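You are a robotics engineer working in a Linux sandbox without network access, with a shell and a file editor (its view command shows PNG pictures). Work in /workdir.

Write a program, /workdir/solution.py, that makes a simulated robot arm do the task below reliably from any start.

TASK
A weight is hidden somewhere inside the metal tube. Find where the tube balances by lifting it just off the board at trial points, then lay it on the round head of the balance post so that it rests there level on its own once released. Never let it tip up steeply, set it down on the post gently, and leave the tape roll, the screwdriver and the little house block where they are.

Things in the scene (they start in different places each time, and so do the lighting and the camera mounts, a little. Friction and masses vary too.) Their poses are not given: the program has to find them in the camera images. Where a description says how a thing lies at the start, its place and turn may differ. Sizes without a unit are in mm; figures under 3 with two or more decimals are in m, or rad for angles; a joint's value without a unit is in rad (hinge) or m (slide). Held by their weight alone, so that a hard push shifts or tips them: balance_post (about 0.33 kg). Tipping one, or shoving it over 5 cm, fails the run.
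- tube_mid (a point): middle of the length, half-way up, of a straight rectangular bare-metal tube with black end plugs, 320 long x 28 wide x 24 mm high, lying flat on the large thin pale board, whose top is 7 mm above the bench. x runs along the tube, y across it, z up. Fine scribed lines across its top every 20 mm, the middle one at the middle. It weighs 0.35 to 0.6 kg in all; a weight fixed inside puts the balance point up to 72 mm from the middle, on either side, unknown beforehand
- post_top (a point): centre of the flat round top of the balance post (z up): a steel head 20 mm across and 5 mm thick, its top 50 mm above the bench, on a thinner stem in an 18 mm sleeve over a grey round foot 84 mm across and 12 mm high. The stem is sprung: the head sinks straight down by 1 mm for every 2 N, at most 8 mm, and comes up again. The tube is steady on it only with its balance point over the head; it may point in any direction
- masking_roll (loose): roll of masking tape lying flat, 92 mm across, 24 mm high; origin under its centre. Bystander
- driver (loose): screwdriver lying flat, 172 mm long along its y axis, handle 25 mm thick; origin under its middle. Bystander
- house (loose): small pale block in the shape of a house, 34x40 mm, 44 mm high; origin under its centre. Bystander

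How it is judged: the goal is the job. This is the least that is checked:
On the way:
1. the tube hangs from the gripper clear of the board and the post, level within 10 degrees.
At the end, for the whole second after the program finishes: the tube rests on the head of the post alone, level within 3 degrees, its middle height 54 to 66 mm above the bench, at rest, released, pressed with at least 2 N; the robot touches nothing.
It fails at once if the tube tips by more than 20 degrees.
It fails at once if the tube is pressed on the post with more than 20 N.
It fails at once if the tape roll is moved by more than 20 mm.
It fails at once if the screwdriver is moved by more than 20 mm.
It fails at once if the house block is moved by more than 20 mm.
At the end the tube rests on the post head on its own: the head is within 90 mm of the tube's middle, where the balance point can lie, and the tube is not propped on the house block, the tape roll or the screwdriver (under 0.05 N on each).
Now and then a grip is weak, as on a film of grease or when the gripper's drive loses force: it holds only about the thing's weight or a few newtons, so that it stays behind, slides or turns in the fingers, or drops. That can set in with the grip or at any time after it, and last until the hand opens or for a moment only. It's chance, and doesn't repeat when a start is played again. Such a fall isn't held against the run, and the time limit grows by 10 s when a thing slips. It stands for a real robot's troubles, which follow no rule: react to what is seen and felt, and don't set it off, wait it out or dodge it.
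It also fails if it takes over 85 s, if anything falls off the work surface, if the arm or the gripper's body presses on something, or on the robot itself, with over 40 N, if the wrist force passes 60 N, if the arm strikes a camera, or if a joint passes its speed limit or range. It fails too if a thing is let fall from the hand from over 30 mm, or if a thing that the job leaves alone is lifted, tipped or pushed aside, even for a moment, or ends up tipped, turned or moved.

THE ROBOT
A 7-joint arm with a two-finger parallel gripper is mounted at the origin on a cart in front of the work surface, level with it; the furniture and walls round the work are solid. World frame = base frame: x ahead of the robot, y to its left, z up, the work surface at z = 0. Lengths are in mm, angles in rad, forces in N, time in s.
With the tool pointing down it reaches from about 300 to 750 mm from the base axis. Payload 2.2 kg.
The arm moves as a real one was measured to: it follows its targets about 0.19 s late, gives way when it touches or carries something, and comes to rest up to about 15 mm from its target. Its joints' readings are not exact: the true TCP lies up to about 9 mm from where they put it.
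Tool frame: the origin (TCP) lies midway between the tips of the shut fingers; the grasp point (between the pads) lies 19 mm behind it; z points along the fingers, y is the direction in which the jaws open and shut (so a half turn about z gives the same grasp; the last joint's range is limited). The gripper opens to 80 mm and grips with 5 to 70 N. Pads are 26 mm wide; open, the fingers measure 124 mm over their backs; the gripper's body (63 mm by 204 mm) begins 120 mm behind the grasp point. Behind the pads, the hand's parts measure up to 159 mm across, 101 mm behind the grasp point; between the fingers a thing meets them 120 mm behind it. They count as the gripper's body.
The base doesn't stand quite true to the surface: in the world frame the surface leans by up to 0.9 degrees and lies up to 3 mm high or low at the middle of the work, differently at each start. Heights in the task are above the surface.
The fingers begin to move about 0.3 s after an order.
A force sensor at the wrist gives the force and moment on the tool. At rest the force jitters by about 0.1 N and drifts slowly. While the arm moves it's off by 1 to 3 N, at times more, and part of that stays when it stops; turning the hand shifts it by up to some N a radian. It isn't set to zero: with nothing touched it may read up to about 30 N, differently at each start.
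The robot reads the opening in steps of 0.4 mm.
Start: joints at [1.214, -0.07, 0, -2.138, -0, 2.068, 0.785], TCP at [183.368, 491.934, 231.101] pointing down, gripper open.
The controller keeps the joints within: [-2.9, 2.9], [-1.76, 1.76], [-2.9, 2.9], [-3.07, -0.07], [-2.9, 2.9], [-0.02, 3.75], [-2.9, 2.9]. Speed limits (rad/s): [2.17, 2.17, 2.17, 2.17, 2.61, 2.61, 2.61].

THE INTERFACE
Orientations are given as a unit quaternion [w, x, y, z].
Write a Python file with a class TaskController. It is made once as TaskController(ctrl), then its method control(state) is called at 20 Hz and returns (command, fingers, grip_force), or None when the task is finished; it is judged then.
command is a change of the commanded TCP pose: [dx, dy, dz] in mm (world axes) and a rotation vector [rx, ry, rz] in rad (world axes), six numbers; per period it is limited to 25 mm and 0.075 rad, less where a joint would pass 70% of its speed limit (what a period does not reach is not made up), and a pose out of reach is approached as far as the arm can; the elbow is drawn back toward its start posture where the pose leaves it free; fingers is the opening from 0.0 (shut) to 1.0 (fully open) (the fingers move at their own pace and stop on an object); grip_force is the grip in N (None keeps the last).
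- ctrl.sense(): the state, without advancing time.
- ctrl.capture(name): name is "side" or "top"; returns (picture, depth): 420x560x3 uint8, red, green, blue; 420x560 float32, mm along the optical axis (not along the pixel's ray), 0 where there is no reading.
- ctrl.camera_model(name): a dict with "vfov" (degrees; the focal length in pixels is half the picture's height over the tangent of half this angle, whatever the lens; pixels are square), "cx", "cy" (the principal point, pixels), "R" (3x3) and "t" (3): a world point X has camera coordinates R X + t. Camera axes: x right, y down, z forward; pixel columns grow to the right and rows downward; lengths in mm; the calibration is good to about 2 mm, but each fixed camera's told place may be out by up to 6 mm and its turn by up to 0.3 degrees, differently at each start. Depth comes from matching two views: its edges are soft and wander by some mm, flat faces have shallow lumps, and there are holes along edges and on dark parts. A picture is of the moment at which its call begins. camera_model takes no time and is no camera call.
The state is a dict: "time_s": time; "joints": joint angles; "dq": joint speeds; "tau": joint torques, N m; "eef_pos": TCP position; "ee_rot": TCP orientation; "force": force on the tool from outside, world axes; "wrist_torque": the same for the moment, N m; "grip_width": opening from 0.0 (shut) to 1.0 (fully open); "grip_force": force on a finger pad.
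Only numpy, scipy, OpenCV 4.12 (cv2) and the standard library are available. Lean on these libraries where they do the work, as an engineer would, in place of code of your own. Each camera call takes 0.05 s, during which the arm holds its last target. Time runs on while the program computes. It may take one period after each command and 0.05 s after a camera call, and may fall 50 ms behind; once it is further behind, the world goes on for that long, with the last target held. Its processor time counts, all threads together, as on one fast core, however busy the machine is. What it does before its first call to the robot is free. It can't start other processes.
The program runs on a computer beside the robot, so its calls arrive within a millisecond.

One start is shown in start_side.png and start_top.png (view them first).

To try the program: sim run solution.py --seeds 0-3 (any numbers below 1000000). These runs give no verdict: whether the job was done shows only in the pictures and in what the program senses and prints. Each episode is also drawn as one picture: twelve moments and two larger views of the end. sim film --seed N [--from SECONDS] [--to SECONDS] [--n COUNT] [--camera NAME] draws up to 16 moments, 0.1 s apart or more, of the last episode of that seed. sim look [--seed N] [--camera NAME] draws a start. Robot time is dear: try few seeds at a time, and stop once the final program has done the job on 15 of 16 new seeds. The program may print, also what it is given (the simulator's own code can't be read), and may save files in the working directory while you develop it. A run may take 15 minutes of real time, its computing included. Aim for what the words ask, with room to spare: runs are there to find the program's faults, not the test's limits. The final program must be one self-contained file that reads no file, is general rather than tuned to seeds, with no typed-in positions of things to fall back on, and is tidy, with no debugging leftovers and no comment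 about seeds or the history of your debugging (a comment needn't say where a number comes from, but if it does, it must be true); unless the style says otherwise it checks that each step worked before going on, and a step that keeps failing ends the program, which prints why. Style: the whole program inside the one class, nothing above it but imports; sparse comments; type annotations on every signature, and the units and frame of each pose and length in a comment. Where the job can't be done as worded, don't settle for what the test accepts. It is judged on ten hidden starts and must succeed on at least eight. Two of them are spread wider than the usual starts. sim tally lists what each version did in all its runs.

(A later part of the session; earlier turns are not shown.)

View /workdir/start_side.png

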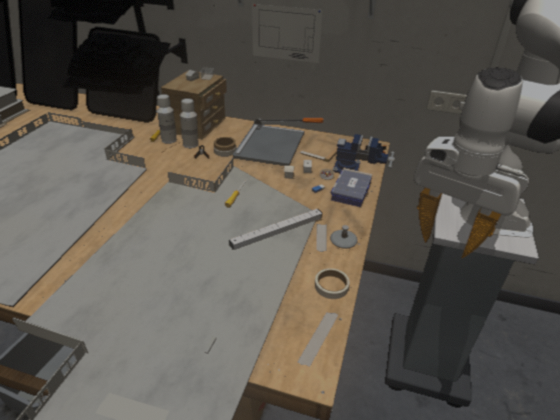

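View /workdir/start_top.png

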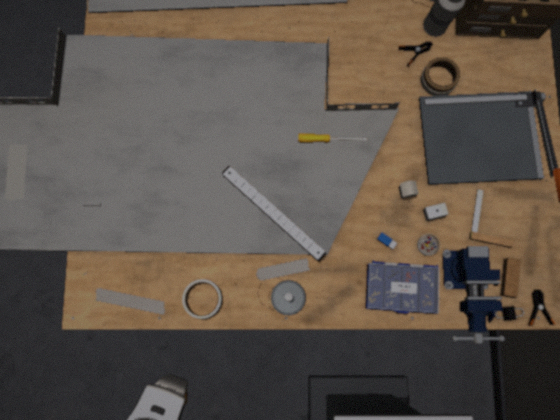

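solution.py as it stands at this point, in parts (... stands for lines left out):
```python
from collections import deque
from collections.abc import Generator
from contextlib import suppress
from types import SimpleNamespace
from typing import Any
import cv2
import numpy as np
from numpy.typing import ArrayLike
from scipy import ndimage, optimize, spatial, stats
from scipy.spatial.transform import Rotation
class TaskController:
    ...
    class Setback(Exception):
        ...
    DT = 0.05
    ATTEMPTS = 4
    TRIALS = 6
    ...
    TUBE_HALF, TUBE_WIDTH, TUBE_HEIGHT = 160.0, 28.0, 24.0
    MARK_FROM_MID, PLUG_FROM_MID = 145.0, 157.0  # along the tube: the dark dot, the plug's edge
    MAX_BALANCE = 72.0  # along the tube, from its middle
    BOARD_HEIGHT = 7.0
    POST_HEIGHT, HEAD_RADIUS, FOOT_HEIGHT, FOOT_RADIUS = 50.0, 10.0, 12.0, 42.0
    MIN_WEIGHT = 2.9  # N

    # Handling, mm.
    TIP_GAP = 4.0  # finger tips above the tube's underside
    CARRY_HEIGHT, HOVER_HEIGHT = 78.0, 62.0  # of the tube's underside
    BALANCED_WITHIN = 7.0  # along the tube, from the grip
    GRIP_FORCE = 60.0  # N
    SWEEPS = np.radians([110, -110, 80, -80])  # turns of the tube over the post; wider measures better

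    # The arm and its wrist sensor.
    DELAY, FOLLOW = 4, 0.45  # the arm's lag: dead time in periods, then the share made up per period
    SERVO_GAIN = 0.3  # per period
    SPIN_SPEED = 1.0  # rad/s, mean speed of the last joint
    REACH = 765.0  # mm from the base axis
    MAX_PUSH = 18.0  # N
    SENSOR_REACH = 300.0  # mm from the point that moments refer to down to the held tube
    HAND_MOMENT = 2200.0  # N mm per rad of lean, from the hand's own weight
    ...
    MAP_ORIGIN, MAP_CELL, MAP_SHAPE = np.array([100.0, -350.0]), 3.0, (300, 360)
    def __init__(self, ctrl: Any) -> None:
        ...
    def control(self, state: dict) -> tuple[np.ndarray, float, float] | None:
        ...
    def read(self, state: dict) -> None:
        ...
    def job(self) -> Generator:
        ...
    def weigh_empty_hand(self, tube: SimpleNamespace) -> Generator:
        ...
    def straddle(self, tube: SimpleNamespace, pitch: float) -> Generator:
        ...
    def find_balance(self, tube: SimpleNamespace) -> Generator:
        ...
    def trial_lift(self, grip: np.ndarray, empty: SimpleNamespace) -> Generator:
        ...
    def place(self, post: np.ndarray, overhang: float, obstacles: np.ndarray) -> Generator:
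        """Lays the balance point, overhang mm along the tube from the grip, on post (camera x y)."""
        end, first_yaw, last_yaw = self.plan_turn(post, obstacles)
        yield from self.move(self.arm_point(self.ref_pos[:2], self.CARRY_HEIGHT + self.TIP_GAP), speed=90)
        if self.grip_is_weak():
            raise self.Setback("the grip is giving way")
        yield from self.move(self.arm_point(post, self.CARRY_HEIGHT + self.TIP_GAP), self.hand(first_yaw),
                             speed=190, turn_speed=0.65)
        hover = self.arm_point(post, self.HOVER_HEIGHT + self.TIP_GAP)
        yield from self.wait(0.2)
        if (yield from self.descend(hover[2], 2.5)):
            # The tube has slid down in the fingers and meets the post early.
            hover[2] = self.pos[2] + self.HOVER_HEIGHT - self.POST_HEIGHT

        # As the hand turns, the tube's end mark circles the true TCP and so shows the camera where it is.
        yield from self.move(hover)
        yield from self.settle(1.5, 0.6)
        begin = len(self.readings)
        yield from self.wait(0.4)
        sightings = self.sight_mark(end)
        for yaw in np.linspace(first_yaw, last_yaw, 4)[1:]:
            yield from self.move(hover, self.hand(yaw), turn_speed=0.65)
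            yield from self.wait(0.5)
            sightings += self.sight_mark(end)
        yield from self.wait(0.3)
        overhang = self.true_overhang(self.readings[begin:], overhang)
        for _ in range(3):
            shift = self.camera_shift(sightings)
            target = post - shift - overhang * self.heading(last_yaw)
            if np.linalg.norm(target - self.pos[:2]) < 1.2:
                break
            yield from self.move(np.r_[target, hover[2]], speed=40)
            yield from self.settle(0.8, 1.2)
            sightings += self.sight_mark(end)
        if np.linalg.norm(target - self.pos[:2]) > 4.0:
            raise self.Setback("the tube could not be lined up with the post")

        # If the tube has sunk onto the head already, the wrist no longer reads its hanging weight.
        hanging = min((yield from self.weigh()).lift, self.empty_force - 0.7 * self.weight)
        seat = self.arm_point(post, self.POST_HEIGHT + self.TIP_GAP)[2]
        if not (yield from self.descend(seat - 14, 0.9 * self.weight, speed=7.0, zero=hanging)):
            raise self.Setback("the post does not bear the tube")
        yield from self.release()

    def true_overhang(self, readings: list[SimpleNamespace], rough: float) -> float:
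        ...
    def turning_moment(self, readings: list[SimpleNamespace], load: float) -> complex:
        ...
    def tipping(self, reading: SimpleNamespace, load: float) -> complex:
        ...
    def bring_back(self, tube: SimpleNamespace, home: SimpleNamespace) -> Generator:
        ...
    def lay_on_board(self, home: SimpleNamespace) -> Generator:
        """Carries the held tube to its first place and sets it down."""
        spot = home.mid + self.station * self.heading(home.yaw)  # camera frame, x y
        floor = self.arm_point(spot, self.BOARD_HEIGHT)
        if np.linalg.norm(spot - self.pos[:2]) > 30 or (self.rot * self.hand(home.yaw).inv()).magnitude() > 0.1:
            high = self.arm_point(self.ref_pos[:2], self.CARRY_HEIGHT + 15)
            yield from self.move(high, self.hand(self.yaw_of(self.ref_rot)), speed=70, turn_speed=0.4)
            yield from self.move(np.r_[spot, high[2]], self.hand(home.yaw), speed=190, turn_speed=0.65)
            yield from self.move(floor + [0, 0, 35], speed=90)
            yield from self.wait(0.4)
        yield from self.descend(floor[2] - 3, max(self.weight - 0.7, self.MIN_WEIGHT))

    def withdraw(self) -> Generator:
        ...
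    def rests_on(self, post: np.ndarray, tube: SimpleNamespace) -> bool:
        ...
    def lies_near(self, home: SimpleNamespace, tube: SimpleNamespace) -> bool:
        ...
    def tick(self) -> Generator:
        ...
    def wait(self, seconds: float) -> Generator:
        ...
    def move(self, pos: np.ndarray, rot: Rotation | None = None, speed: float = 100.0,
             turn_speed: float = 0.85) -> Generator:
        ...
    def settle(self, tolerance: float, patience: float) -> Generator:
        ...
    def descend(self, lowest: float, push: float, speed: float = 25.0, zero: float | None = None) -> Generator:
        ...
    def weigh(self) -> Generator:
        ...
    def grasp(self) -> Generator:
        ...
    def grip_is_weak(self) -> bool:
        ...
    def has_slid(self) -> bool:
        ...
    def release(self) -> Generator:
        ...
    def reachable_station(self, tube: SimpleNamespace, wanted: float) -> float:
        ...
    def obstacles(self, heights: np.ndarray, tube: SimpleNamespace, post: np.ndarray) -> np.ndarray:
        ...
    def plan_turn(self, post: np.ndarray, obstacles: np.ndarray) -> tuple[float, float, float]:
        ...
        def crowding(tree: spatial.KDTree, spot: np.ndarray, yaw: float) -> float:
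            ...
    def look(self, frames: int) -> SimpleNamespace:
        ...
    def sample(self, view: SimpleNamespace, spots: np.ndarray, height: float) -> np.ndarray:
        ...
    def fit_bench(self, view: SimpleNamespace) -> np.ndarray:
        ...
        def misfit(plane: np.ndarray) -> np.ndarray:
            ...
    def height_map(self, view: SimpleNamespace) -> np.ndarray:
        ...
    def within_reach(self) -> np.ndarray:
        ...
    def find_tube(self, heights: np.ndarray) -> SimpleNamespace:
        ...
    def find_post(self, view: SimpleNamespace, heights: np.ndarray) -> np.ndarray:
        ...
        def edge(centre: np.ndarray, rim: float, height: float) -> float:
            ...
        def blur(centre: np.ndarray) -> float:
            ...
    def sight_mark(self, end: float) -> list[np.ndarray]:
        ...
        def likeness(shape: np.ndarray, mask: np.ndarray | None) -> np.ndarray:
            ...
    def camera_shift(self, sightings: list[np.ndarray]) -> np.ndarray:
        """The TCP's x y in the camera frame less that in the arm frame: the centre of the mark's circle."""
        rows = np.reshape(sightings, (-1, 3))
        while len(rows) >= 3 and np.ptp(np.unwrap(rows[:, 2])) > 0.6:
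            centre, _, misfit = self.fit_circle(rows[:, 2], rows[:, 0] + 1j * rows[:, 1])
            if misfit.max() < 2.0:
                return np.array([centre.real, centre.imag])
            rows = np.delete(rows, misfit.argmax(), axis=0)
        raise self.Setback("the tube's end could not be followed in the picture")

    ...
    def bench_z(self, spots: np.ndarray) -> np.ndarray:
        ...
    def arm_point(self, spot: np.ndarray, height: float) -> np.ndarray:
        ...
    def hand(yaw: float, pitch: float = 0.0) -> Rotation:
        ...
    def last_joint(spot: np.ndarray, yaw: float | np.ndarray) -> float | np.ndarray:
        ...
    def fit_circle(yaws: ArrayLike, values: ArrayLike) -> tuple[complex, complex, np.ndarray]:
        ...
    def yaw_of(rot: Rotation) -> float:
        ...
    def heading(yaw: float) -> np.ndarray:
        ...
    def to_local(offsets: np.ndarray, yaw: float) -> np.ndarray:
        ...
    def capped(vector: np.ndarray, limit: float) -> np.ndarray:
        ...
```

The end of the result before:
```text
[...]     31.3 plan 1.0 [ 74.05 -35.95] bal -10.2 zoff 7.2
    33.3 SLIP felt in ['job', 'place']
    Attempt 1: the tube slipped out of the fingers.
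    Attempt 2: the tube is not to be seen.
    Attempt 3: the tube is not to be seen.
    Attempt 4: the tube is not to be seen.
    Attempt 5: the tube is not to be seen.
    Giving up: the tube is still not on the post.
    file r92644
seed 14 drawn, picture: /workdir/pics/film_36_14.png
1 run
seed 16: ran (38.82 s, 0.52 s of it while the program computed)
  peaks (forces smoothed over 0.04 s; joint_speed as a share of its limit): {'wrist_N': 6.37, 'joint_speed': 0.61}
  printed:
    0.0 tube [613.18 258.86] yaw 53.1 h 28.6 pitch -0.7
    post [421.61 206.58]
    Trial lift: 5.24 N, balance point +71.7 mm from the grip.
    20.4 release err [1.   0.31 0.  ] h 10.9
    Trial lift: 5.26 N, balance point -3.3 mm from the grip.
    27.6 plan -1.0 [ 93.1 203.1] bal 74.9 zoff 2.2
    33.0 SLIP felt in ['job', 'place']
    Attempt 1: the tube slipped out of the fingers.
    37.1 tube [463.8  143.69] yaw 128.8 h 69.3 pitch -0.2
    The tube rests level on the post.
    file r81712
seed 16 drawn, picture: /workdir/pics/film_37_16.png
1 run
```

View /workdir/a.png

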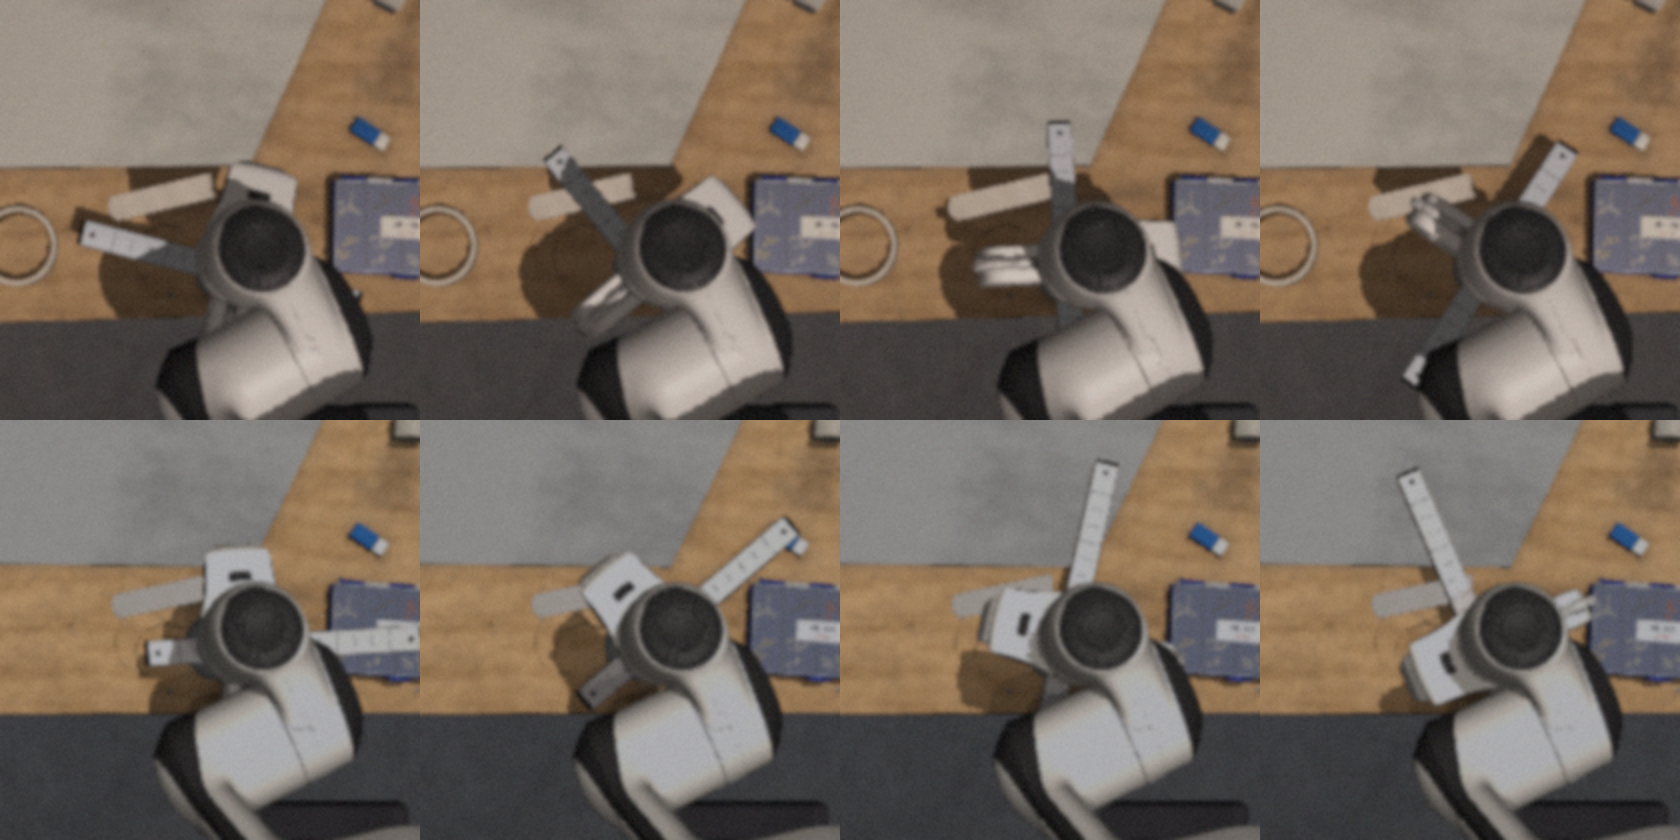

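```bash
cd /workdir; sim film --seed 14 --from 32.6 --to 35.2 --n 12 --camera side
```

View /workdir/pics/film_36_14.png

```text
picture: /workdir/pics/part_1_14.png
```

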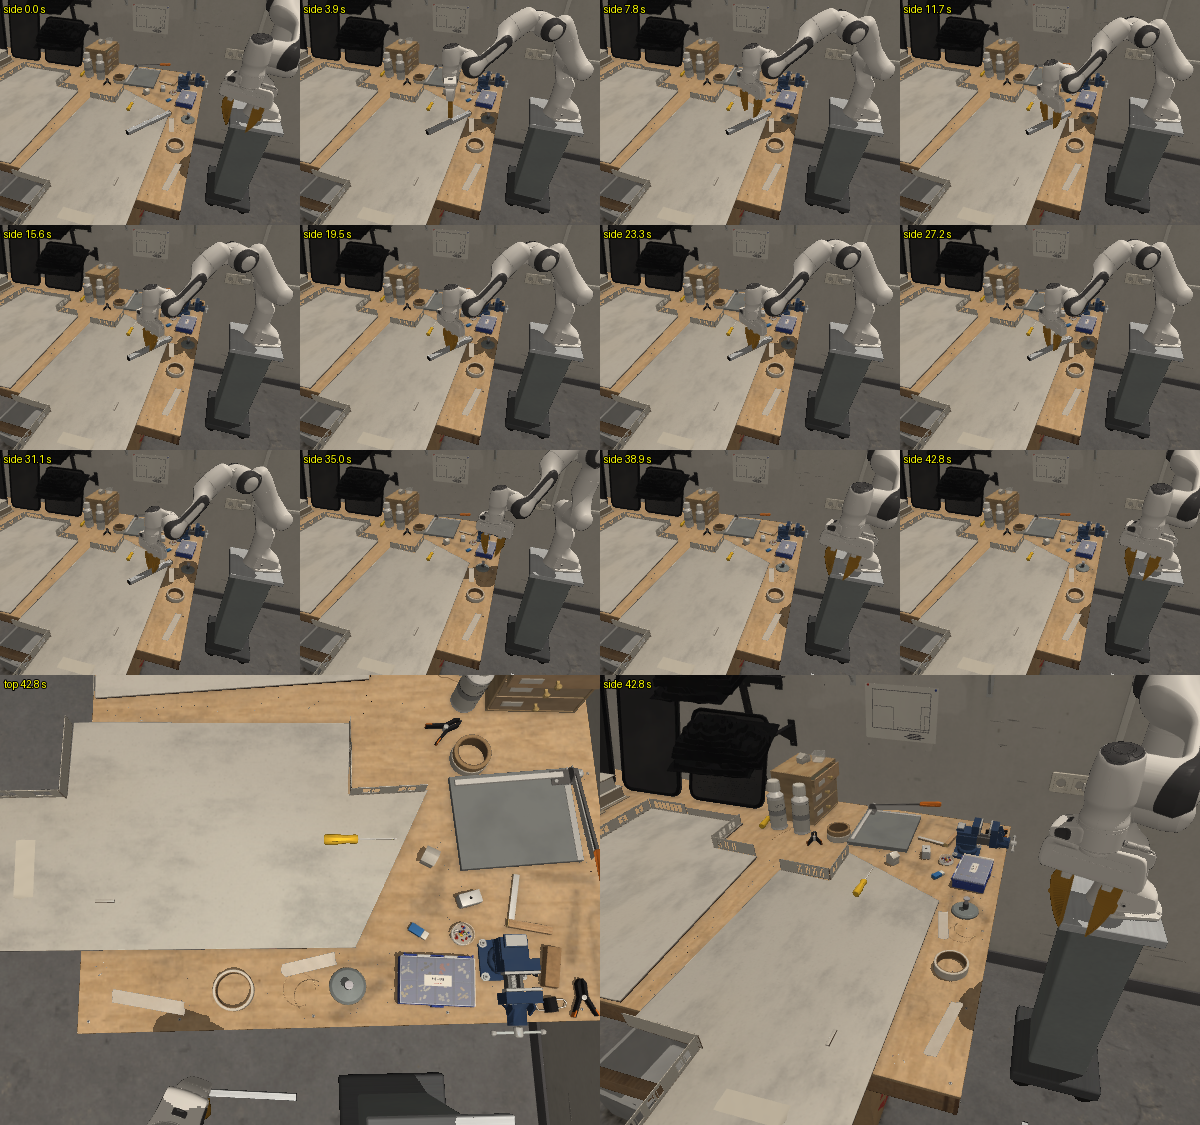

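```bash
cd /workdir; python3 - <<'E'
exec(open('ed.py').read())
rep("""        yield from self.move(self.arm_point(post, self.CARRY_HEIGHT + self.TIP_GAP), self.hand(first_yaw),
                             speed=190, turn_speed=0.65)
""","""        above = self.arm_point(post, self.CARRY_HEIGHT + self.TIP_GAP)
        yield from self.move(above, self.hand(first_yaw), speed=self.CARRY_SPEED, turn_speed=0.65)
""")
rep("    GRIP_FORCE = 60.0  # N\n","    GRIP_FORCE = 60.0  # N\n    CARRY_SPEED = 100.0  # mm/s towards the bench's edge; slow, so that a dropped tube does not skid off\n")
rep("np.linspace(first_yaw, last_yaw, 4)","np.linspace(first_yaw, last_yaw, 5)")
rep("            yield from self.wait(0.5)\n            sightings","            yield from self.wait(0.4)\n            sightings")
rep("while len(rows) >= 3 and","while len(rows) >= 2 and")
rep("""            centre, _, misfit = self.fit_circle(rows[:, 2], rows[:, 0] + 1j * rows[:, 1])
            if misfit.max() < 2.0:""","""            centre, arm, misfit = self.fit_circle(rows[:, 2], rows[:, 0] + 1j * rows[:, 1])
            if misfit.max() < 2.0 and abs(arm.imag) < 5.0:""")
save()
E
sed 's/DELAY/2.3/' x3.txt > x4.txt; python3 mkdev.py x4.txt; sim run dev.py --seeds 14-15 | grep -v "shift"
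```

```text
seed 14: ran (80.27 s, 1.17 s of it while the program computed)
  peaks (forces smoothed over 0.04 s; joint_speed as a share of its limit): {'wrist_N': 6.38, 'joint_speed': 0.61}
  printed:
    0.0 tube [611.28 318.24] yaw 54.1 h 30.8 pitch 0.9
    post [399.71 206.03]
    Trial lift: 4.95 N, balance point -13.5 mm from the grip.
    19.2 release err [-1.47 -0.82  0.  ] h 10.5
    Trial lift: 5.15 N, balance point +2.9 mm from the grip.
    25.2 plan 1.0 [ 74.05 -35.95] bal -13.9 zoff 7.2
    27.9 SLIP felt in ['job', 'place', 'move']
    Attempt 1: the tube slipped out of the fingers.
    31.5 tube [496.58 255.97] yaw 90.8 h 24.6 pitch -0.1
    43.8 release err [0.5  1.51 0.  ] h 13.6
    47.4 tube [602.13 323.76] yaw 54.9 h 31.4 pitch 1.0
    post [398.61 206.37]
    Trial lift: 5.03 N, balance point +0.6 mm from the grip.
    57.8 plan 1.0 [ 74.92 -35.08] bal -13.8 zoff 7.2
    mark missed
    overhang rough 0.6 true (-1.3+0.3j) rms 5.1 W 5.05
    74.6 release err [0.75 0.15 0.  ] h 50.0
    78.5 tube [416.59 193.68] yaw -36.0 h 70.0 pitch 0.3
    The tube rests level on the post.
    file r92644
seed 15: ran (98.33 s, 1.23 s of it while the program computed)
  peaks (forces smoothed over 0.04 s; joint_speed as a share of its limit): {'wrist_N': 7.64, 'joint_speed': 0.63}
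  printed:
    0.0 tube [633.04 286.76] yaw 51.6 h 30.1 pitch -0.7
    post [418.77 182.69]
    15.8 SLIP felt in ['job', 'find_balance', 'trial_lift', 'move']
    Trial lift: 4.33 N, balance point +15.9 mm from the grip.
    19.9 release err [-0.76 -0.41  0.  ] h 11.5
    Trial lift: 5.21 N, balance point +24.9 mm from the grip.
    27.9 release err [-1.3  -0.51  0.  ] h 11.0
    Trial lift: 4.89 N, balance point -2.3 mm from the grip.
    33.7 plan -1.0 [ 91.57 201.57] bal 45.5 zoff 5.9
    36.4 SLIP felt in ['job', 'place', 'move']
    Attempt 1: the tube slipped out of the fingers.
    40.1 tube [454.68 173.14] yaw 83.2 h 47.3 pitch -9.1
    51.7 release err [-2.73 -0.13  0.  ] h 13.3
    55.4 tube [621.18 286.75] yaw 51.0 h 29.2 pitch -0.2
    post [418.73 182.69]
    64.6 SLIP felt in ['job', 'find_balance', 'trial_lift', 'settle']
    The grip did not hold; gripping again.
    67.1 release err [ 0.1  -0.03  0.  ] h 21.9
    Trial lift: 4.94 N, balance point -0.7 mm from the grip.
    74.0 plan -1.0 [ 91.04 201.04] bal 45.9 zoff 5.9
    overhang rough -0.7 true (0.8+0.9j) rms 4.3 W 4.95
    91.6 release err [0.62 0.03 0.  ] h 49.3
    96.5 tube [471.58 200.28] yaw 21.8 h 70.2 pitch -0.8
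    The tube rests level on the post.
    file r33897
seed 14 drawn, picture: /workdir/pics/film_39_14.png
seed 15 drawn, picture: /workdir/pics/film_39_15.png
2 run
```

View /workdir/pics/film_39_15.png

```bash
cd /workdir; cat solution.py; awk 'length>120' solution.py
```

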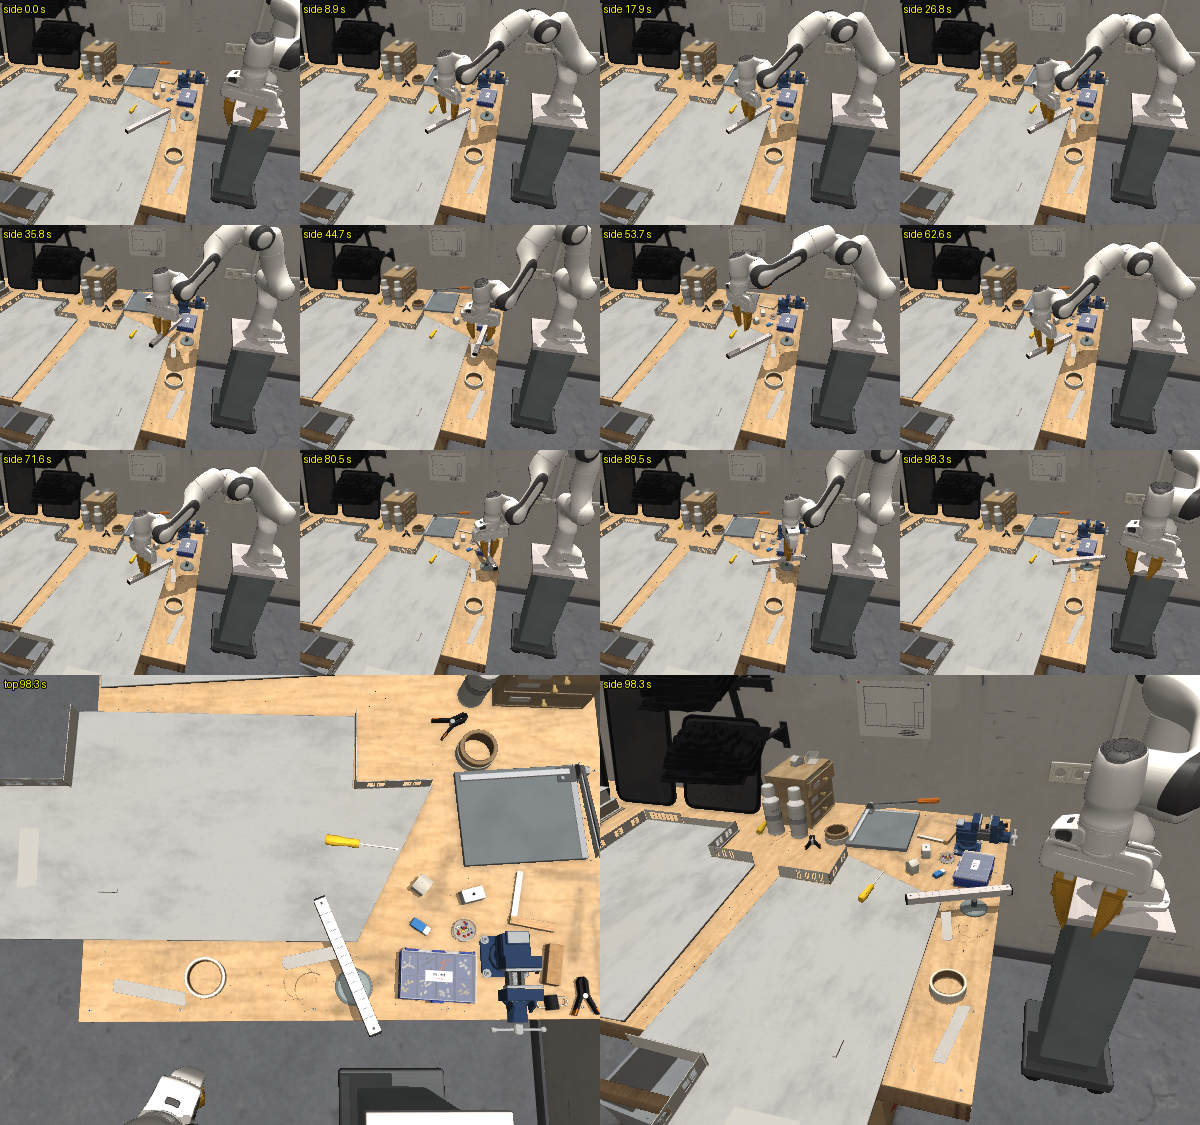

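```text
from collections import deque
from collections.abc import Generator
from contextlib import suppress
from types import SimpleNamespace
from typing import Any

import cv2
import numpy as np
from numpy.typing import ArrayLike
from scipy import ndimage, optimize, spatial, stats
from scipy.spatial.transform import Rotation


class TaskController:
    """Weighs the tube at trial points to find its balance point, then lays that point on the post.

    Lengths are in mm, angles in rad, forces in N, moments in N mm, times in s. Positions are in
    the world frame, either as the joints tell it ("arm") or as the top camera does ("camera").
    A "height" is measured from the bench; a "yaw" is a turn about world z from world x.
    """

    class Setback(Exception):
        """A step did not work; the job starts again from a fresh look."""

    DT = 0.05
    ATTEMPTS = 4
    TRIALS = 6

    # Sizes of the things, mm.
    TUBE_HALF, TUBE_WIDTH, TUBE_HEIGHT = 160.0, 28.0, 24.0
    MARK_FROM_MID, PLUG_FROM_MID = 145.0, 157.0  # along the tube: the dark dot, the plug's edge
    MAX_BALANCE = 72.0  # along the tube, from its middle
    BOARD_HEIGHT = 7.0
    POST_HEIGHT, HEAD_RADIUS, FOOT_HEIGHT, FOOT_RADIUS = 50.0, 10.0, 12.0, 42.0
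    MIN_WEIGHT = 2.9  # N

    # Handling, mm.
    TIP_GAP = 4.0  # finger tips above the tube's underside
    CARRY_HEIGHT, HOVER_HEIGHT = 78.0, 62.0  # of the tube's underside
    BALANCED_WITHIN = 7.0  # along the tube, from the grip
    GRIP_FORCE = 60.0  # N
    CARRY_SPEED = 100.0  # mm/s towards the bench's edge; slow, so that a dropped tube does not skid off
    SWEEPS = np.radians([110, -110, 80, -80])  # turns of the tube over the post; wider measures better

    # The arm and its wrist sensor.
    DELAY, FOLLOW = 4, 0.45  # the arm's lag: dead time in periods, then the share made up per period
    SERVO_GAIN = 0.3  # per period
    SPIN_SPEED = 1.0  # rad/s, mean speed of the last joint
    REACH = 765.0  # mm from the base axis
    MAX_PUSH = 18.0  # N
    SENSOR_REACH = 300.0  # mm from the point that moments refer to down to the held tube
    HAND_MOMENT = 2200.0  # N mm per rad of lean, from the hand's own weight

    # Height map, camera frame: x, y of its first cell and the cell size in mm; cells along x, y.
    MAP_ORIGIN, MAP_CELL, MAP_SHAPE = np.array([100.0, -350.0]), 3.0, (300, 360)

    def __init__(self, ctrl: Any) -> None:
        self.ctrl = ctrl
        self.readings: list[SimpleNamespace] = []  # of the wrist, one per period
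        self.read(ctrl.sense())
        self.start_force = self.force
        # TCP poses, arm frame: the start, the one wanted now, and the one last commanded.
        self.park_pos, self.park_yaw = self.pos.copy(), self.yaw_of(self.rot)
        self.ref_pos, self.ref_rot = self.pos.copy(), self.rot
        self.sent_pos, self.sent_rot = self.pos.copy(), self.rot
        # Where the commands would have put an arm without sag and friction, and those still on their way.
        self.due_pos, self.due_rot = self.pos.copy(), self.rot
        self.in_flight = deque([(self.pos.copy(), self.rot)] * self.DELAY, maxlen=self.DELAY)
        self.trim = np.zeros(6)  # command minus wanted pose: mm, rotation vector; world axes
        self.servo = np.ones(6)  # which parts of the trim may change
        self.fingers = 1.0
        self.holding = False
        self.gripped_opening = 0.0  # mm, when the fingers last closed
        self.plane = np.zeros(3)  # bench, camera frame: z = plane . (x, y, 1)
        self.z_offset: float | None = None  # arm z minus camera z, mm
        self.weight = 0.0  # N, at the last trial
        self.empty_force = 0.0  # z force read with the hand empty
        self.hand_bias = 0j  # the part of the empty hand's moment that turns with it, N mm
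        self.station = 0.0  # where to grip: mm along the tube from its middle, towards its yaw
        self.tube_yaw = np.pi / 4  # of the tube's two directions, the one nearer this is used
        self.steps = self.job()

    def control(self, state: dict) -> tuple[np.ndarray, float, float] | None:
        self.read(state)
        try:
            next(self.steps)
        except StopIteration:
            return None
        pos, rot = self.in_flight[0]
        self.due_pos += self.FOLLOW * (pos - self.due_pos)
        self.due_rot = Rotation.from_rotvec(self.FOLLOW * (rot * self.due_rot.inv()).as_rotvec()) * self.due_rot
        give = np.r_[self.due_pos - self.pos, (self.due_rot * self.rot.inv()).as_rotvec()]
        self.trim += self.SERVO_GAIN * self.servo * (give - self.trim)

        pos = self.ref_pos + self.trim[:3]
        rot = Rotation.from_rotvec(self.trim[3:]) * self.ref_rot
        shift = self.capped(pos - self.sent_pos, 24.0)
        turn = self.capped((rot * self.sent_rot.inv()).as_rotvec(), 0.07)
        self.sent_pos = self.sent_pos + shift
        self.sent_rot = Rotation.from_rotvec(turn) * self.sent_rot
        self.in_flight.append((self.sent_pos, self.sent_rot))
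        return np.r_[shift, turn], self.fingers, self.GRIP_FORCE

    def read(self, state: dict) -> None:
        self.pos = np.array(state["eef_pos"], float)  # TCP, arm frame, mm
        self.rot = Rotation.from_quat(state["ee_rot"], scalar_first=True)
        self.force = np.array(state["force"], float)
        self.moment = 1000.0 * np.array(state["wrist_torque"], float)
        lean = complex(*self.rot.apply([0, 0, 1])[:2])  # of the fingers from straight down, world x + iy
        self.readings.append(SimpleNamespace(lift=self.force[2], moment=self.moment, lean=lean,
                                             yaw=self.yaw_of(self.rot)))
        self.opening = 80.0 * state["grip_width"]  # mm
        self.squeeze = state["grip_force"]

    # ---- The job ----

    def job(self) -> Generator:
        home = post = None
        for attempt in range(self.ATTEMPTS + 1):
            try:
                if home is not None:
                    yield from self.withdraw()
                view = self.look(4)
                if home is None:
                    self.plane = self.fit_bench(view)
                heights = self.height_map(view)
                tube = self.find_tube(heights)
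                if post is not None and self.rests_on(post, tube):
                    print("The tube rests level on the post.")
                    return
                if attempt == self.ATTEMPTS:
                    break
                if home is None:
                    home = tube
                    yield from self.weigh_empty_hand(tube)
                elif not self.lies_near(home, tube):
                    yield from self.bring_back(tube, home)
                    yield from self.withdraw()
                    view = self.look(4)
                    heights = self.height_map(view)
                    tube = self.find_tube(heights)
                post = self.find_post(view, heights)
                yield from self.straddle(tube, pitch=0.0)
                overhang = yield from self.find_balance(tube)
                yield from self.place(post, overhang, self.obstacles(heights, tube, post))
            except self.Setback as why:
                print(f"Attempt {attempt + 1}: {why}.")
                if self.holding:
                    with suppress(self.Setback):
                        yield from self.lay_on_board(home)
        print("Giving up: the tube is still not on the post.")

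    def weigh_empty_hand(self, tube: SimpleNamespace) -> Generator:
        """Turns the empty hand above the tube to learn how the moment reading turns with it."""
        above = self.arm_point(tube.mid, self.BOARD_HEIGHT + 90)
        turn = np.copysign(np.radians(140), self.last_joint(tube.mid, tube.yaw))
        yield from self.move(above, self.hand(tube.yaw + turn), speed=250)
        yield from self.settle(2.0, 0.6)
        begin = len(self.readings)
        yield from self.wait(0.3)
        yield from self.move(above, self.hand(tube.yaw))
        yield from self.wait(0.6)
        self.hand_bias = self.turning_moment(self.readings[begin:], 0.0)

    def straddle(self, tube: SimpleNamespace, pitch: float) -> Generator:
        """Brings the open fingers down round the tube, at the likeliest balance point."""
        self.station = self.reachable_station(tube, self.station)
        spot = tube.mid + self.station * np.cos(pitch) * self.heading(tube.yaw)  # camera frame, x y
        underside = tube.height + self.station * np.sin(pitch) - self.TUBE_HEIGHT if pitch else self.BOARD_HEIGHT
        floor = self.arm_point(spot, underside)
        self.fingers = 1.0
        yield from self.move(floor + [0, 0, 90], self.hand(tube.yaw, pitch), speed=250)
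        yield from self.move(floor + [0, 0, 48], speed=90)
        yield from self.settle(3.0, 0.5)
        # The first time, the finger tips touch the board to learn its z in the arm frame.
        feeling = self.z_offset is None
        if (yield from self.descend(floor[2] + (-20 if feeling else self.TIP_GAP), 2.0, speed=22)):
            if self.pos[2] > floor[2] + (17 if feeling else 12):
                raise self.Setback("the fingers landed on something")
            if feeling:
                self.z_offset = self.pos[2] - floor[2]
            yield from self.move(self.ref_pos + [0, 0, self.TIP_GAP], speed=30)
        elif feeling:
            raise self.Setback("the fingers did not find the board")

    def find_balance(self, tube: SimpleNamespace) -> Generator:
        """Lifts at trial points until the tube hangs balanced with the weight it had the lift before.

        Ends with the tube hanging, and returns the balance point's offset from the grip, mm along the tube.
        """
        along = self.heading(tube.yaw)
        grip = self.ref_pos.copy()  # TCP at the trial point, arm frame
        for _ in range(self.TRIALS):
            yield from self.settle(2.2, 1.8)
            empty = yield from self.weigh()
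            self.empty_force = empty.lift
            yield from self.grasp()
            self.station += (self.pos[:2] - grip[:2]) @ along
            weight, offset = yield from self.trial_lift(grip, empty)
            step = 0.0  # to the next trial point, mm along the tube
            if weight > self.MIN_WEIGHT and not self.grip_is_weak():
                print(f"Trial lift: {weight:.2f} N, balance point {offset:+.1f} mm from the grip.")
                step = self.reachable_station(tube, self.station + offset) - self.station
                # A tube that has turned in the fingers and leans on the board also feels balanced, but light.
                agrees = abs(weight - self.weight) < 0.5
                self.weight = weight
                if agrees and abs(step) < self.BALANCED_WITHIN and not self.has_slid():
                    return offset
            else:
                print("The grip did not hold; gripping again.")
            yield from self.descend(grip[2] - 2.5, -0.7, speed=20, zero=self.empty_force)
            target = self.pos[:2] + step * along
            self.station += step
            yield from self.release()
            grip = np.r_[target, grip[2] + self.plane[:2] @ (target - grip[:2])]
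            if abs(step) > 8:
                yield from self.move(self.ref_pos + [0, 0, 10], speed=30)
                yield from self.move(grip + [0, 0, 10], speed=60)
            yield from self.move(grip, speed=20)
        raise self.Setback("the trial lifts did not agree")

    def trial_lift(self, grip: np.ndarray, empty: SimpleNamespace) -> Generator:
        """Lifts the tube just clear from TCP position grip (arm frame).

        Returns its weight and the balance point's offset from the grip, mm along the tube.
        """
        across = np.r_[self.heading(empty.yaw + np.pi / 2), 0.0]
        yield from self.move(grip + [0, 0, 10], speed=25)
        yield from self.wait(0.7)
        # Off balance the tube droops in the soft pads, and its heavy end needs more lift to clear.
        for _ in range(2):
            lift = min(9.0 + abs((self.moment - empty.moment) @ across) / 35.0, 22.0)
            if grip[2] + lift > self.ref_pos[2] + 1.5:
                yield from self.move(grip + [0, 0, lift], speed=25)
                yield from self.wait(0.2)
        yield from self.settle(1.5, 1.2)
        loaded = yield from self.weigh()
        weight = empty.lift - loaded.lift
        moment = (self.tipping(loaded, weight) - self.tipping(empty, 0.0)) * np.exp(-1j * loaded.yaw)
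        return weight, moment.real / max(weight, 1.0)

    def place(self, post: np.ndarray, overhang: float, obstacles: np.ndarray) -> Generator:
        """Lays the balance point, overhang mm along the tube from the grip, on post (camera x y)."""
        end, first_yaw, last_yaw = self.plan_turn(post, obstacles)
        yield from self.move(self.arm_point(self.ref_pos[:2], self.CARRY_HEIGHT + self.TIP_GAP), speed=90)
        if self.grip_is_weak():
            raise self.Setback("the grip is giving way")
        above = self.arm_point(post, self.CARRY_HEIGHT + self.TIP_GAP)
        yield from self.move(above, self.hand(first_yaw), speed=self.CARRY_SPEED, turn_speed=0.65)
        hover = self.arm_point(post, self.HOVER_HEIGHT + self.TIP_GAP)
        yield from self.wait(0.2)
        if (yield from self.descend(hover[2], 2.5)):
            # The tube has slid down in the fingers and meets the post early.
            hover[2] = self.pos[2] + self.HOVER_HEIGHT - self.POST_HEIGHT

        # As the hand turns, the tube's end mark circles the true TCP and so shows the camera where it is.
        yield from self.move(hover)
        yield from self.settle(1.5, 0.6)
        begin = len(self.readings)
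        yield from self.wait(0.4)
        sightings = self.sight_mark(end)
        for yaw in np.linspace(first_yaw, last_yaw, 5)[1:]:
            yield from self.move(hover, self.hand(yaw), turn_speed=0.65)
            yield from self.wait(0.4)
            sightings += self.sight_mark(end)
        yield from self.wait(0.3)
        overhang = self.true_overhang(self.readings[begin:], overhang)
        for _ in range(3):
            shift = self.camera_shift(sightings)
            target = post - shift - overhang * self.heading(last_yaw)
            if np.linalg.norm(target - self.pos[:2]) < 1.2:
                break
            yield from self.move(np.r_[target, hover[2]], speed=40)
            yield from self.settle(0.8, 1.2)
            sightings += self.sight_mark(end)
        if np.linalg.norm(target - self.pos[:2]) > 4.0:
            raise self.Setback("the tube could not be lined up with the post")

        # If the tube has sunk onto the head already, the wrist no longer reads its hanging weight.
        hanging = min((yield from self.weigh()).lift, self.empty_force - 0.7 * self.weight)
        seat = self.arm_point(post, self.POST_HEIGHT + self.TIP_GAP)[2]
        if not (yield from self.descend(seat - 14, 0.9 * self.weight, speed=7.0, zero=hanging)):
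            raise self.Setback("the post does not bear the tube")
< truncated lines 284-462 >
... post: np.ndarray) -> np.ndarray:
        """Rows of x, y (camera frame) and height of what stands up, bar the tube, post and hand."""
        cells = np.argwhere(heights > 20)
        spots = self.MAP_ORIGIN + self.MAP_CELL * cells
        along, across = self.to_local(spots - tube.mid, tube.yaw).T
        keep = (abs(along) > self.TUBE_HALF + 12) | (abs(across) > self.TUBE_WIDTH)
        keep &= np.linalg.norm(spots - post, axis=1) > self.FOOT_RADIUS
        keep &= np.linalg.norm(spots - self.park_pos[:2], axis=1) > 170
        return np.c_[spots, heights[tuple(cells.T)]][keep]

    def plan_turn(self, post: np.ndarray, obstacles: np.ndarray) -> tuple[float, float, float]:
        """Picks the tube end to watch (+1 or -1) and the hand's first and last yaw over the post."""
        far_away = np.full((1, 2), 1e4)
        low, tall = (spatial.KDTree(np.r_[obstacles[obstacles[:, 2] > height, :2], far_away])
                     for height in (self.POST_HEIGHT - 16, self.HOVER_HEIGHT - 8))
        stations = np.linspace(-self.TUBE_HALF, self.TUBE_HALF, 33)[:, None] - self.station
        start, start_yaw = self.ref_pos[:2], self.yaw_of(self.ref_rot)
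        bearing = np.arctan2(post[1], post[0])

        def crowding(tree: spatial.KDTree, spot: np.ndarray, yaw: float) -> float:
            gap = tree.query(spot + stations * self.heading(yaw), distance_upper_bound=45.0)[0].min()
            return max(45.0 - gap, 0.0)

        plans = []
        for end in (1.0, -1.0):
            if self.TUBE_HALF - end * self.station < 140:
                continue
            for first in start_yaw + np.radians(np.arange(-150, 151, 10)):
                for last in first + self.SWEEPS:
                    yaws = np.array([first, last])
                    # The watched end must stay out from under the forearm, the last joint within its range.
                    pointing = np.angle(end * np.exp(1j * (yaws - bearing)), deg=True)
                    if (pointing.min() < -115 or pointing.max() > 85 or np.ptp(pointing) > 180
                            or abs(self.last_joint(post, yaws)).max() > 2.6 or abs(last - start_yaw) > 3.0):
                        continue
                    shares = np.linspace(0, 1, 7)
                    route = [(start + s * (post - start), start_yaw + s * (first - start_yaw)) for s in shares]
                    route += [(post, first + s * (last - first)) for s in shares]
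                    cost = abs(first - start_yaw) - 3.0 * abs(last - first) + 0.2 * crowding(low, post, last)
                    cost += 0.4 * max(crowding(tall, *pose) for pose in route)
                    plans.append((cost, end, first, last))
        if not plans:
            raise self.Setback("there is no way to turn the tube over the post")
        return min(plans)[1:]

    # ---- Vision ----

    def look(self, frames: int) -> SimpleNamespace:
        """Averaged top camera picture, with each pixel's point in the camera's world frame."""
        pictures, depths = zip(*(self.ctrl.capture("top") for _ in range(frames)))
        model = self.ctrl.camera_model("top")
        seen = np.count_nonzero(depths, axis=0)
        depth = np.sum(depths, axis=0) / np.maximum(seen, 1)
        focal = depth.shape[0] / 2 / np.tan(np.radians(model["vfov"]) / 2)
        matrix = np.array([[focal, 0, model["cx"]], [0, focal, model["cy"]], [0, 0, 1]])
        rot, shift = np.asarray(model["R"]), np.asarray(model["t"])
        rows, cols = np.indices(depth.shape)
        rays = np.dstack([(cols - model["cx"]) / focal, (rows - model["cy"]) / focal, np.ones(depth.shape)])
        return SimpleNamespace(picture=np.mean(pictures, axis=0, dtype=np.float32), valid=seen > 0,
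                               points=(rays * depth[..., None] - shift) @ rot,
                               projection=matrix @ np.c_[rot, shift])

    def sample(self, view: SimpleNamespace, spots: np.ndarray, height: float) -> np.ndarray:
        """The colours seen at a grid of spots (camera frame, x y) at a height."""
        z = self.bench_z(spots) + height
        pixels = np.dstack([spots, z, np.ones_like(z)]) @ view.projection.T
        pixels = (pixels[..., :2] / pixels[..., 2:]).astype(np.float32)
        return cv2.remap(view.picture, pixels, None, cv2.INTER_CUBIC, borderMode=cv2.BORDER_REPLICATE)

    def fit_bench(self, view: SimpleNamespace) -> np.ndarray:
        """The bench's plane, from its bare wood and the grey board within the arm's reach."""
        x, y, z = np.moveaxis(view.points, -1, 0)
        near = view.valid & (x > 250) & (np.hypot(x, y) < 950) & (abs(z) < 30)
        points, colours = view.points[near][::11], view.picture[near][::11]
        warmth = (colours[:, 0] - colours[:, 2]) / (colours.sum(axis=1) + 1)
        wood = cv2.threshold(np.clip(500 * warmth + 64, 0, 255).astype(np.uint8), 0, 1, cv2.THRESH_OTSU)[1].ravel()
        level = points[:, 2] - self.BOARD_HEIGHT * (wood == 0)

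        def misfit(plane: np.ndarray) -> np.ndarray:
            return points[:, :2] @ plane[:2] + plane[2] - level

        return optimize.least_squares(misfit, np.zeros(3), loss="cauchy", f_scale=2.0, x_scale="jac").x

    def height_map(self, view: SimpleNamespace) -> np.ndarray:
        """Heights over a grid in the camera frame; zero beyond the bench."""
        points = view.points[view.valid]
        edges = [self.MAP_ORIGIN[i] + self.MAP_CELL * (np.arange(self.MAP_SHAPE[i] + 1) - 0.5) for i in (0, 1)]
        height = np.maximum(points[:, 2] - self.bench_z(points[:, :2]), 0.0)
        grid = stats.binned_statistic_2d(points[:, 0], points[:, 1], height, "mean", edges).statistic
        gap, nearest = ndimage.distance_transform_edt(np.isnan(grid), return_indices=True)
        return cv2.medianBlur(np.where(gap < 4, grid[tuple(nearest)], 0.0).astype(np.float32), 3)

    def within_reach(self) -> np.ndarray:
        x, y = self.MAP_ORIGIN[:, None, None] + self.MAP_CELL * np.indices(self.MAP_SHAPE)
        return (np.hypot(x, y) > 280) & (np.hypot(x, y) < 830) & (x > 220)

    def find_tube(self, heights: np.ndarray) -> SimpleNamespace:
        """The tube's middle (camera frame, x y), its top's height there, its yaw and upward pitch."""
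        ridges = cv2.morphologyEx(heights, cv2.MORPH_TOPHAT, cv2.getStructuringElement(cv2.MORPH_ELLIPSE, (19, 19)))
        ridges = np.clip((ridges - 7) / 10, 0, 1) * (heights < 160).astype(np.float32)
        offsets = self.MAP_CELL * np.moveaxis(np.mgrid[-62:63, -62:63], 0, -1)
        reachable = self.within_reach()
        best = (-np.inf, (0, 0), 0.0)
        for yaw in self.tube_yaw + np.radians(np.arange(-90, 90, 4)):
            along, across = np.moveaxis(abs(self.to_local(offsets, yaw)), -1, 0)
            bar = (along < self.TUBE_HALF) & (across < 11)
            rim = (along < self.TUBE_HALF + 22) & (across < 38) & ((across > 23) | (along > self.TUBE_HALF + 5))
            score = cv2.filter2D(ridges, -1, bar / bar.sum() - rim / rim.sum(), borderType=cv2.BORDER_CONSTANT)
            score *= reachable
            best = max(best, (score.max(), np.unravel_index(score.argmax(), score.shape), yaw))
        score, cell, yaw = best
        if score < 0.4:
            raise self.Setback("the tube is not to be seen")
        mid = self.MAP_ORIGIN + self.MAP_CELL * np.array(cell)

        cells = np.argwhere(ridges > 0.6)
        spots = self.MAP_ORIGIN + self.MAP_CELL * cells
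        for _ in range(2):
            along, across = self.to_local(spots - mid, yaw).T
            on_tube = (abs(along) < self.TUBE_HALF + 8) & (abs(across) < 22)
            slope, side = np.polyfit(along[on_tube], across[on_tube], 1)
            mid = mid + self.to_local(np.array([np.percentile(along[on_tube], [2, 98]).mean(), side]), -yaw)
            yaw += np.arctan(slope)
        stations = np.linspace(-140, 140, 57)
        spine = (mid + stations[:, None] * self.heading(yaw) - self.MAP_ORIGIN) / self.MAP_CELL
        top = stats.siegelslopes(ndimage.map_coordinates(heights, spine.T, order=1), stations)
        pitch = np.arctan(top.slope)
        joint = self.last_joint(mid, yaw)
        if abs(joint) > 2.3:
            yaw, pitch, self.station = yaw + np.copysign(np.pi, joint), -pitch, -self.station
        self.tube_yaw = yaw
        return SimpleNamespace(mid=mid, yaw=yaw, height=top.intercept, pitch=pitch)

    def find_post(self, view: SimpleNamespace, heights: np.ndarray) -> np.ndarray:
        """The centre of the post's head, camera frame, x y."""
        radius = self.MAP_CELL * np.hypot(*np.mgrid[-18:19, -18:19])
        shape = np.select([radius < self.HEAD_RADIUS, radius < self.FOOT_RADIUS], [self.POST_HEIGHT, self.FOOT_HEIGHT])
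        shape = ndimage.gaussian_filter(shape, 1.6).astype(np.float32)
        score = cv2.matchTemplate(np.pad(heights, 18), shape, cv2.TM_CCOEFF_NORMED, mask=np.uint8(radius < 55))
        peak = ndimage.maximum_filter(heights, 5)
        score = np.nan_to_num(score, posinf=0.0) * (self.within_reach() & (peak > 25) & (peak < 65))
        peaks = np.argwhere((score == ndimage.maximum_filter(score, 15)) & (score > 0.5))

        # Of the peaks shaped like the post, the true one has the foot's and the head's round edges.
        angles = np.linspace(0, 2 * np.pi, 60, endpoint=False)
        rays = np.c_[np.cos(angles), np.sin(angles)]

        def edge(centre: np.ndarray, rim: float, height: float) -> float:
            inner, outer = self.sample(view, centre + np.array([rim - 2.5, rim + 2.5])[:, None, None] * rays, height)
            return float(np.sqrt(np.linalg.norm(inner - outer, axis=1) / (inner + outer + 1).mean(axis=1)).mean())

        def blur(centre: np.ndarray) -> float:
            return -edge(centre, self.FOOT_RADIUS, 0.75 * self.FOOT_HEIGHT) - edge(centre, self.HEAD_RADIUS, self.POST_HEIGHT)

        fits = []
        for cell in sorted(map(tuple, peaks), key=score.__getitem__)[-4:]:
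            guess = self.MAP_ORIGIN + self.MAP_CELL * np.array(cell)
            fit = optimize.brute(blur, [(c - 9, c + 9) for c in guess], Ns=10, full_output=True)
            fits.append((score[cell] - fit[1], *fit[0]))
        if not fits:
            raise self.Setback("the post is not to be seen")
        return np.array(max(fits)[1:])

    def sight_mark(self, end: float) -> list[np.ndarray]:
        """Looks for the dot near one end of the held tube.

        Returns at most one row: its x y in the camera frame less the TCP's in the arm frame, and the hand's yaw.
        """
        self.read(self.ctrl.sense())
        view = self.look(2)
        yaw = self.yaw_of(self.rot)
        outward = yaw if end > 0 else yaw + np.pi
        expected = self.pos[:2] + (self.MARK_FROM_MID - end * self.station) * self.heading(outward)
        height = self.pos[2] - self.arm_point(self.pos[:2], 0.0)[2] - self.TIP_GAP + self.TUBE_HEIGHT
        step = 0.5  # mm per cell of the patch
        local = step * np.moveaxis(np.mgrid[-124:125, -100:101], 0, -1)
        colours = self.sample(view, expected + self.to_local(local, -outward), height)
        patch = np.log(np.maximum(colours.mean(axis=2), 0) + 20)

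        along, across = step * np.mgrid[-34:35, -34:35]  # from the dot
        plug = along > self.PLUG_FROM_MID - self.MARK_FROM_MID

        def likeness(shape: np.ndarray, mask: np.ndarray | None) -> np.ndarray:
            template = ndimage.gaussian_filter(shape.astype(np.float32), 1.8 / step)
            return np.nan_to_num(cv2.matchTemplate(patch, template, cv2.TM_CCOEFF_NORMED, mask=mask), posinf=0.0)

        dark_spot = ndimage.gaussian_laplace(patch, 2.2 / step)[34:-34, 34:-34] > 0.004
        top_face = np.uint8((abs(across) <= 10) & (abs(along) <= 15))
        match = likeness(~plug & (np.hypot(along, across) > 2.8), top_face) * dark_spot
        if match.max() < 0.85:
            # A tube that has rolled over in a fall shows no dot, so the outline of its end stands in.
            inside = (abs(across) < self.gripped_opening / 2 + 1) & (along < 15.5)
            match = likeness(np.where(inside, ~plug, 0.55), None)
        if match.max() < 0.75:
            return []
        found = local[34:-34, 34:-34][np.unravel_index(match.argmax(), match.shape)]
        return [np.r_[expected + self.to_local(found, -outward) - self.pos[:2], yaw]]

    def camera_shift(self, sightings: list[np.ndarray]) -> np.ndarray:
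        """The TCP's x y in the camera frame less that in the arm frame: the centre of the mark's circle."""
        rows = np.reshape(sightings, (-1, 3))
        while len(rows) >= 2 and np.ptp(np.unwrap(rows[:, 2])) > 0.6:
            centre, arm, misfit = self.fit_circle(rows[:, 2], rows[:, 0] + 1j * rows[:, 1])
            if misfit.max() < 2.0 and abs(arm.imag) < 5.0:
                return np.array([centre.real, centre.imag])
            rows = np.delete(rows, misfit.argmax(), axis=0)
        raise self.Setback("the tube's end could not be followed in the picture")

    # ---- Geometry ----

    def bench_z(self, spots: np.ndarray) -> np.ndarray:
        return spots @ self.plane[:2] + self.plane[2]

    def arm_point(self, spot: np.ndarray, height: float) -> np.ndarray:
        """The point, arm frame, at a height above spot (x y)."""
        return np.r_[spot, self.bench_z(spot) + height + (self.z_offset or 0.0)]

    @staticmethod
    def hand(yaw: float, pitch: float = 0.0) -> Rotation:
        """Fingers down, jaws across a tube of that yaw and upward pitch."""
        return Rotation.from_euler("xyz", [np.pi, -pitch, yaw])

    @staticmethod
    def last_joint(spot: np.ndarray, yaw: float | np.ndarray) -> float | np.ndarray:
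        """The last joint's angle with the hand pointing down over spot (x y)."""
        return np.pi / 4 + np.arctan2(spot[1], spot[0]) - yaw

    @staticmethod
    def fit_circle(yaws: ArrayLike, values: ArrayLike) -> tuple[complex, complex, np.ndarray]:
        """Fits values (x + iy) = centre + arm * exp(i yaw); returns centre, arm and each value's misfit."""
        model = np.c_[np.ones(len(yaws)), np.exp(1j * np.asarray(yaws))]
        centre, arm = np.linalg.lstsq(model, values, rcond=None)[0]
        return centre, arm, abs(model @ [centre, arm] - values)

    @staticmethod
    def yaw_of(rot: Rotation) -> float:
        x, y, _ = rot.apply([1, 0, 0])
        return float(np.arctan2(y, x))

    @staticmethod
    def heading(yaw: float) -> np.ndarray:
        return np.array([np.cos(yaw), np.sin(yaw)])

    @staticmethod
    def to_local(offsets: np.ndarray, yaw: float) -> np.ndarray:
        """World x y offsets as offsets along and across the direction yaw."""
        return offsets @ np.array([[np.cos(yaw), -np.sin(yaw)], [np.sin(yaw), np.cos(yaw)]])

    @staticmethod
    def capped(vector: np.ndarray, limit: float) -> np.ndarray:
        return vector * limit / max(np.linalg.norm(vector), limit)
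            return -edge(centre, self.FOOT_RADIUS, 0.75 * self.FOOT_HEIGHT) - edge(centre, self.HEAD_RADIUS, self.POST_HEIGHT)
```

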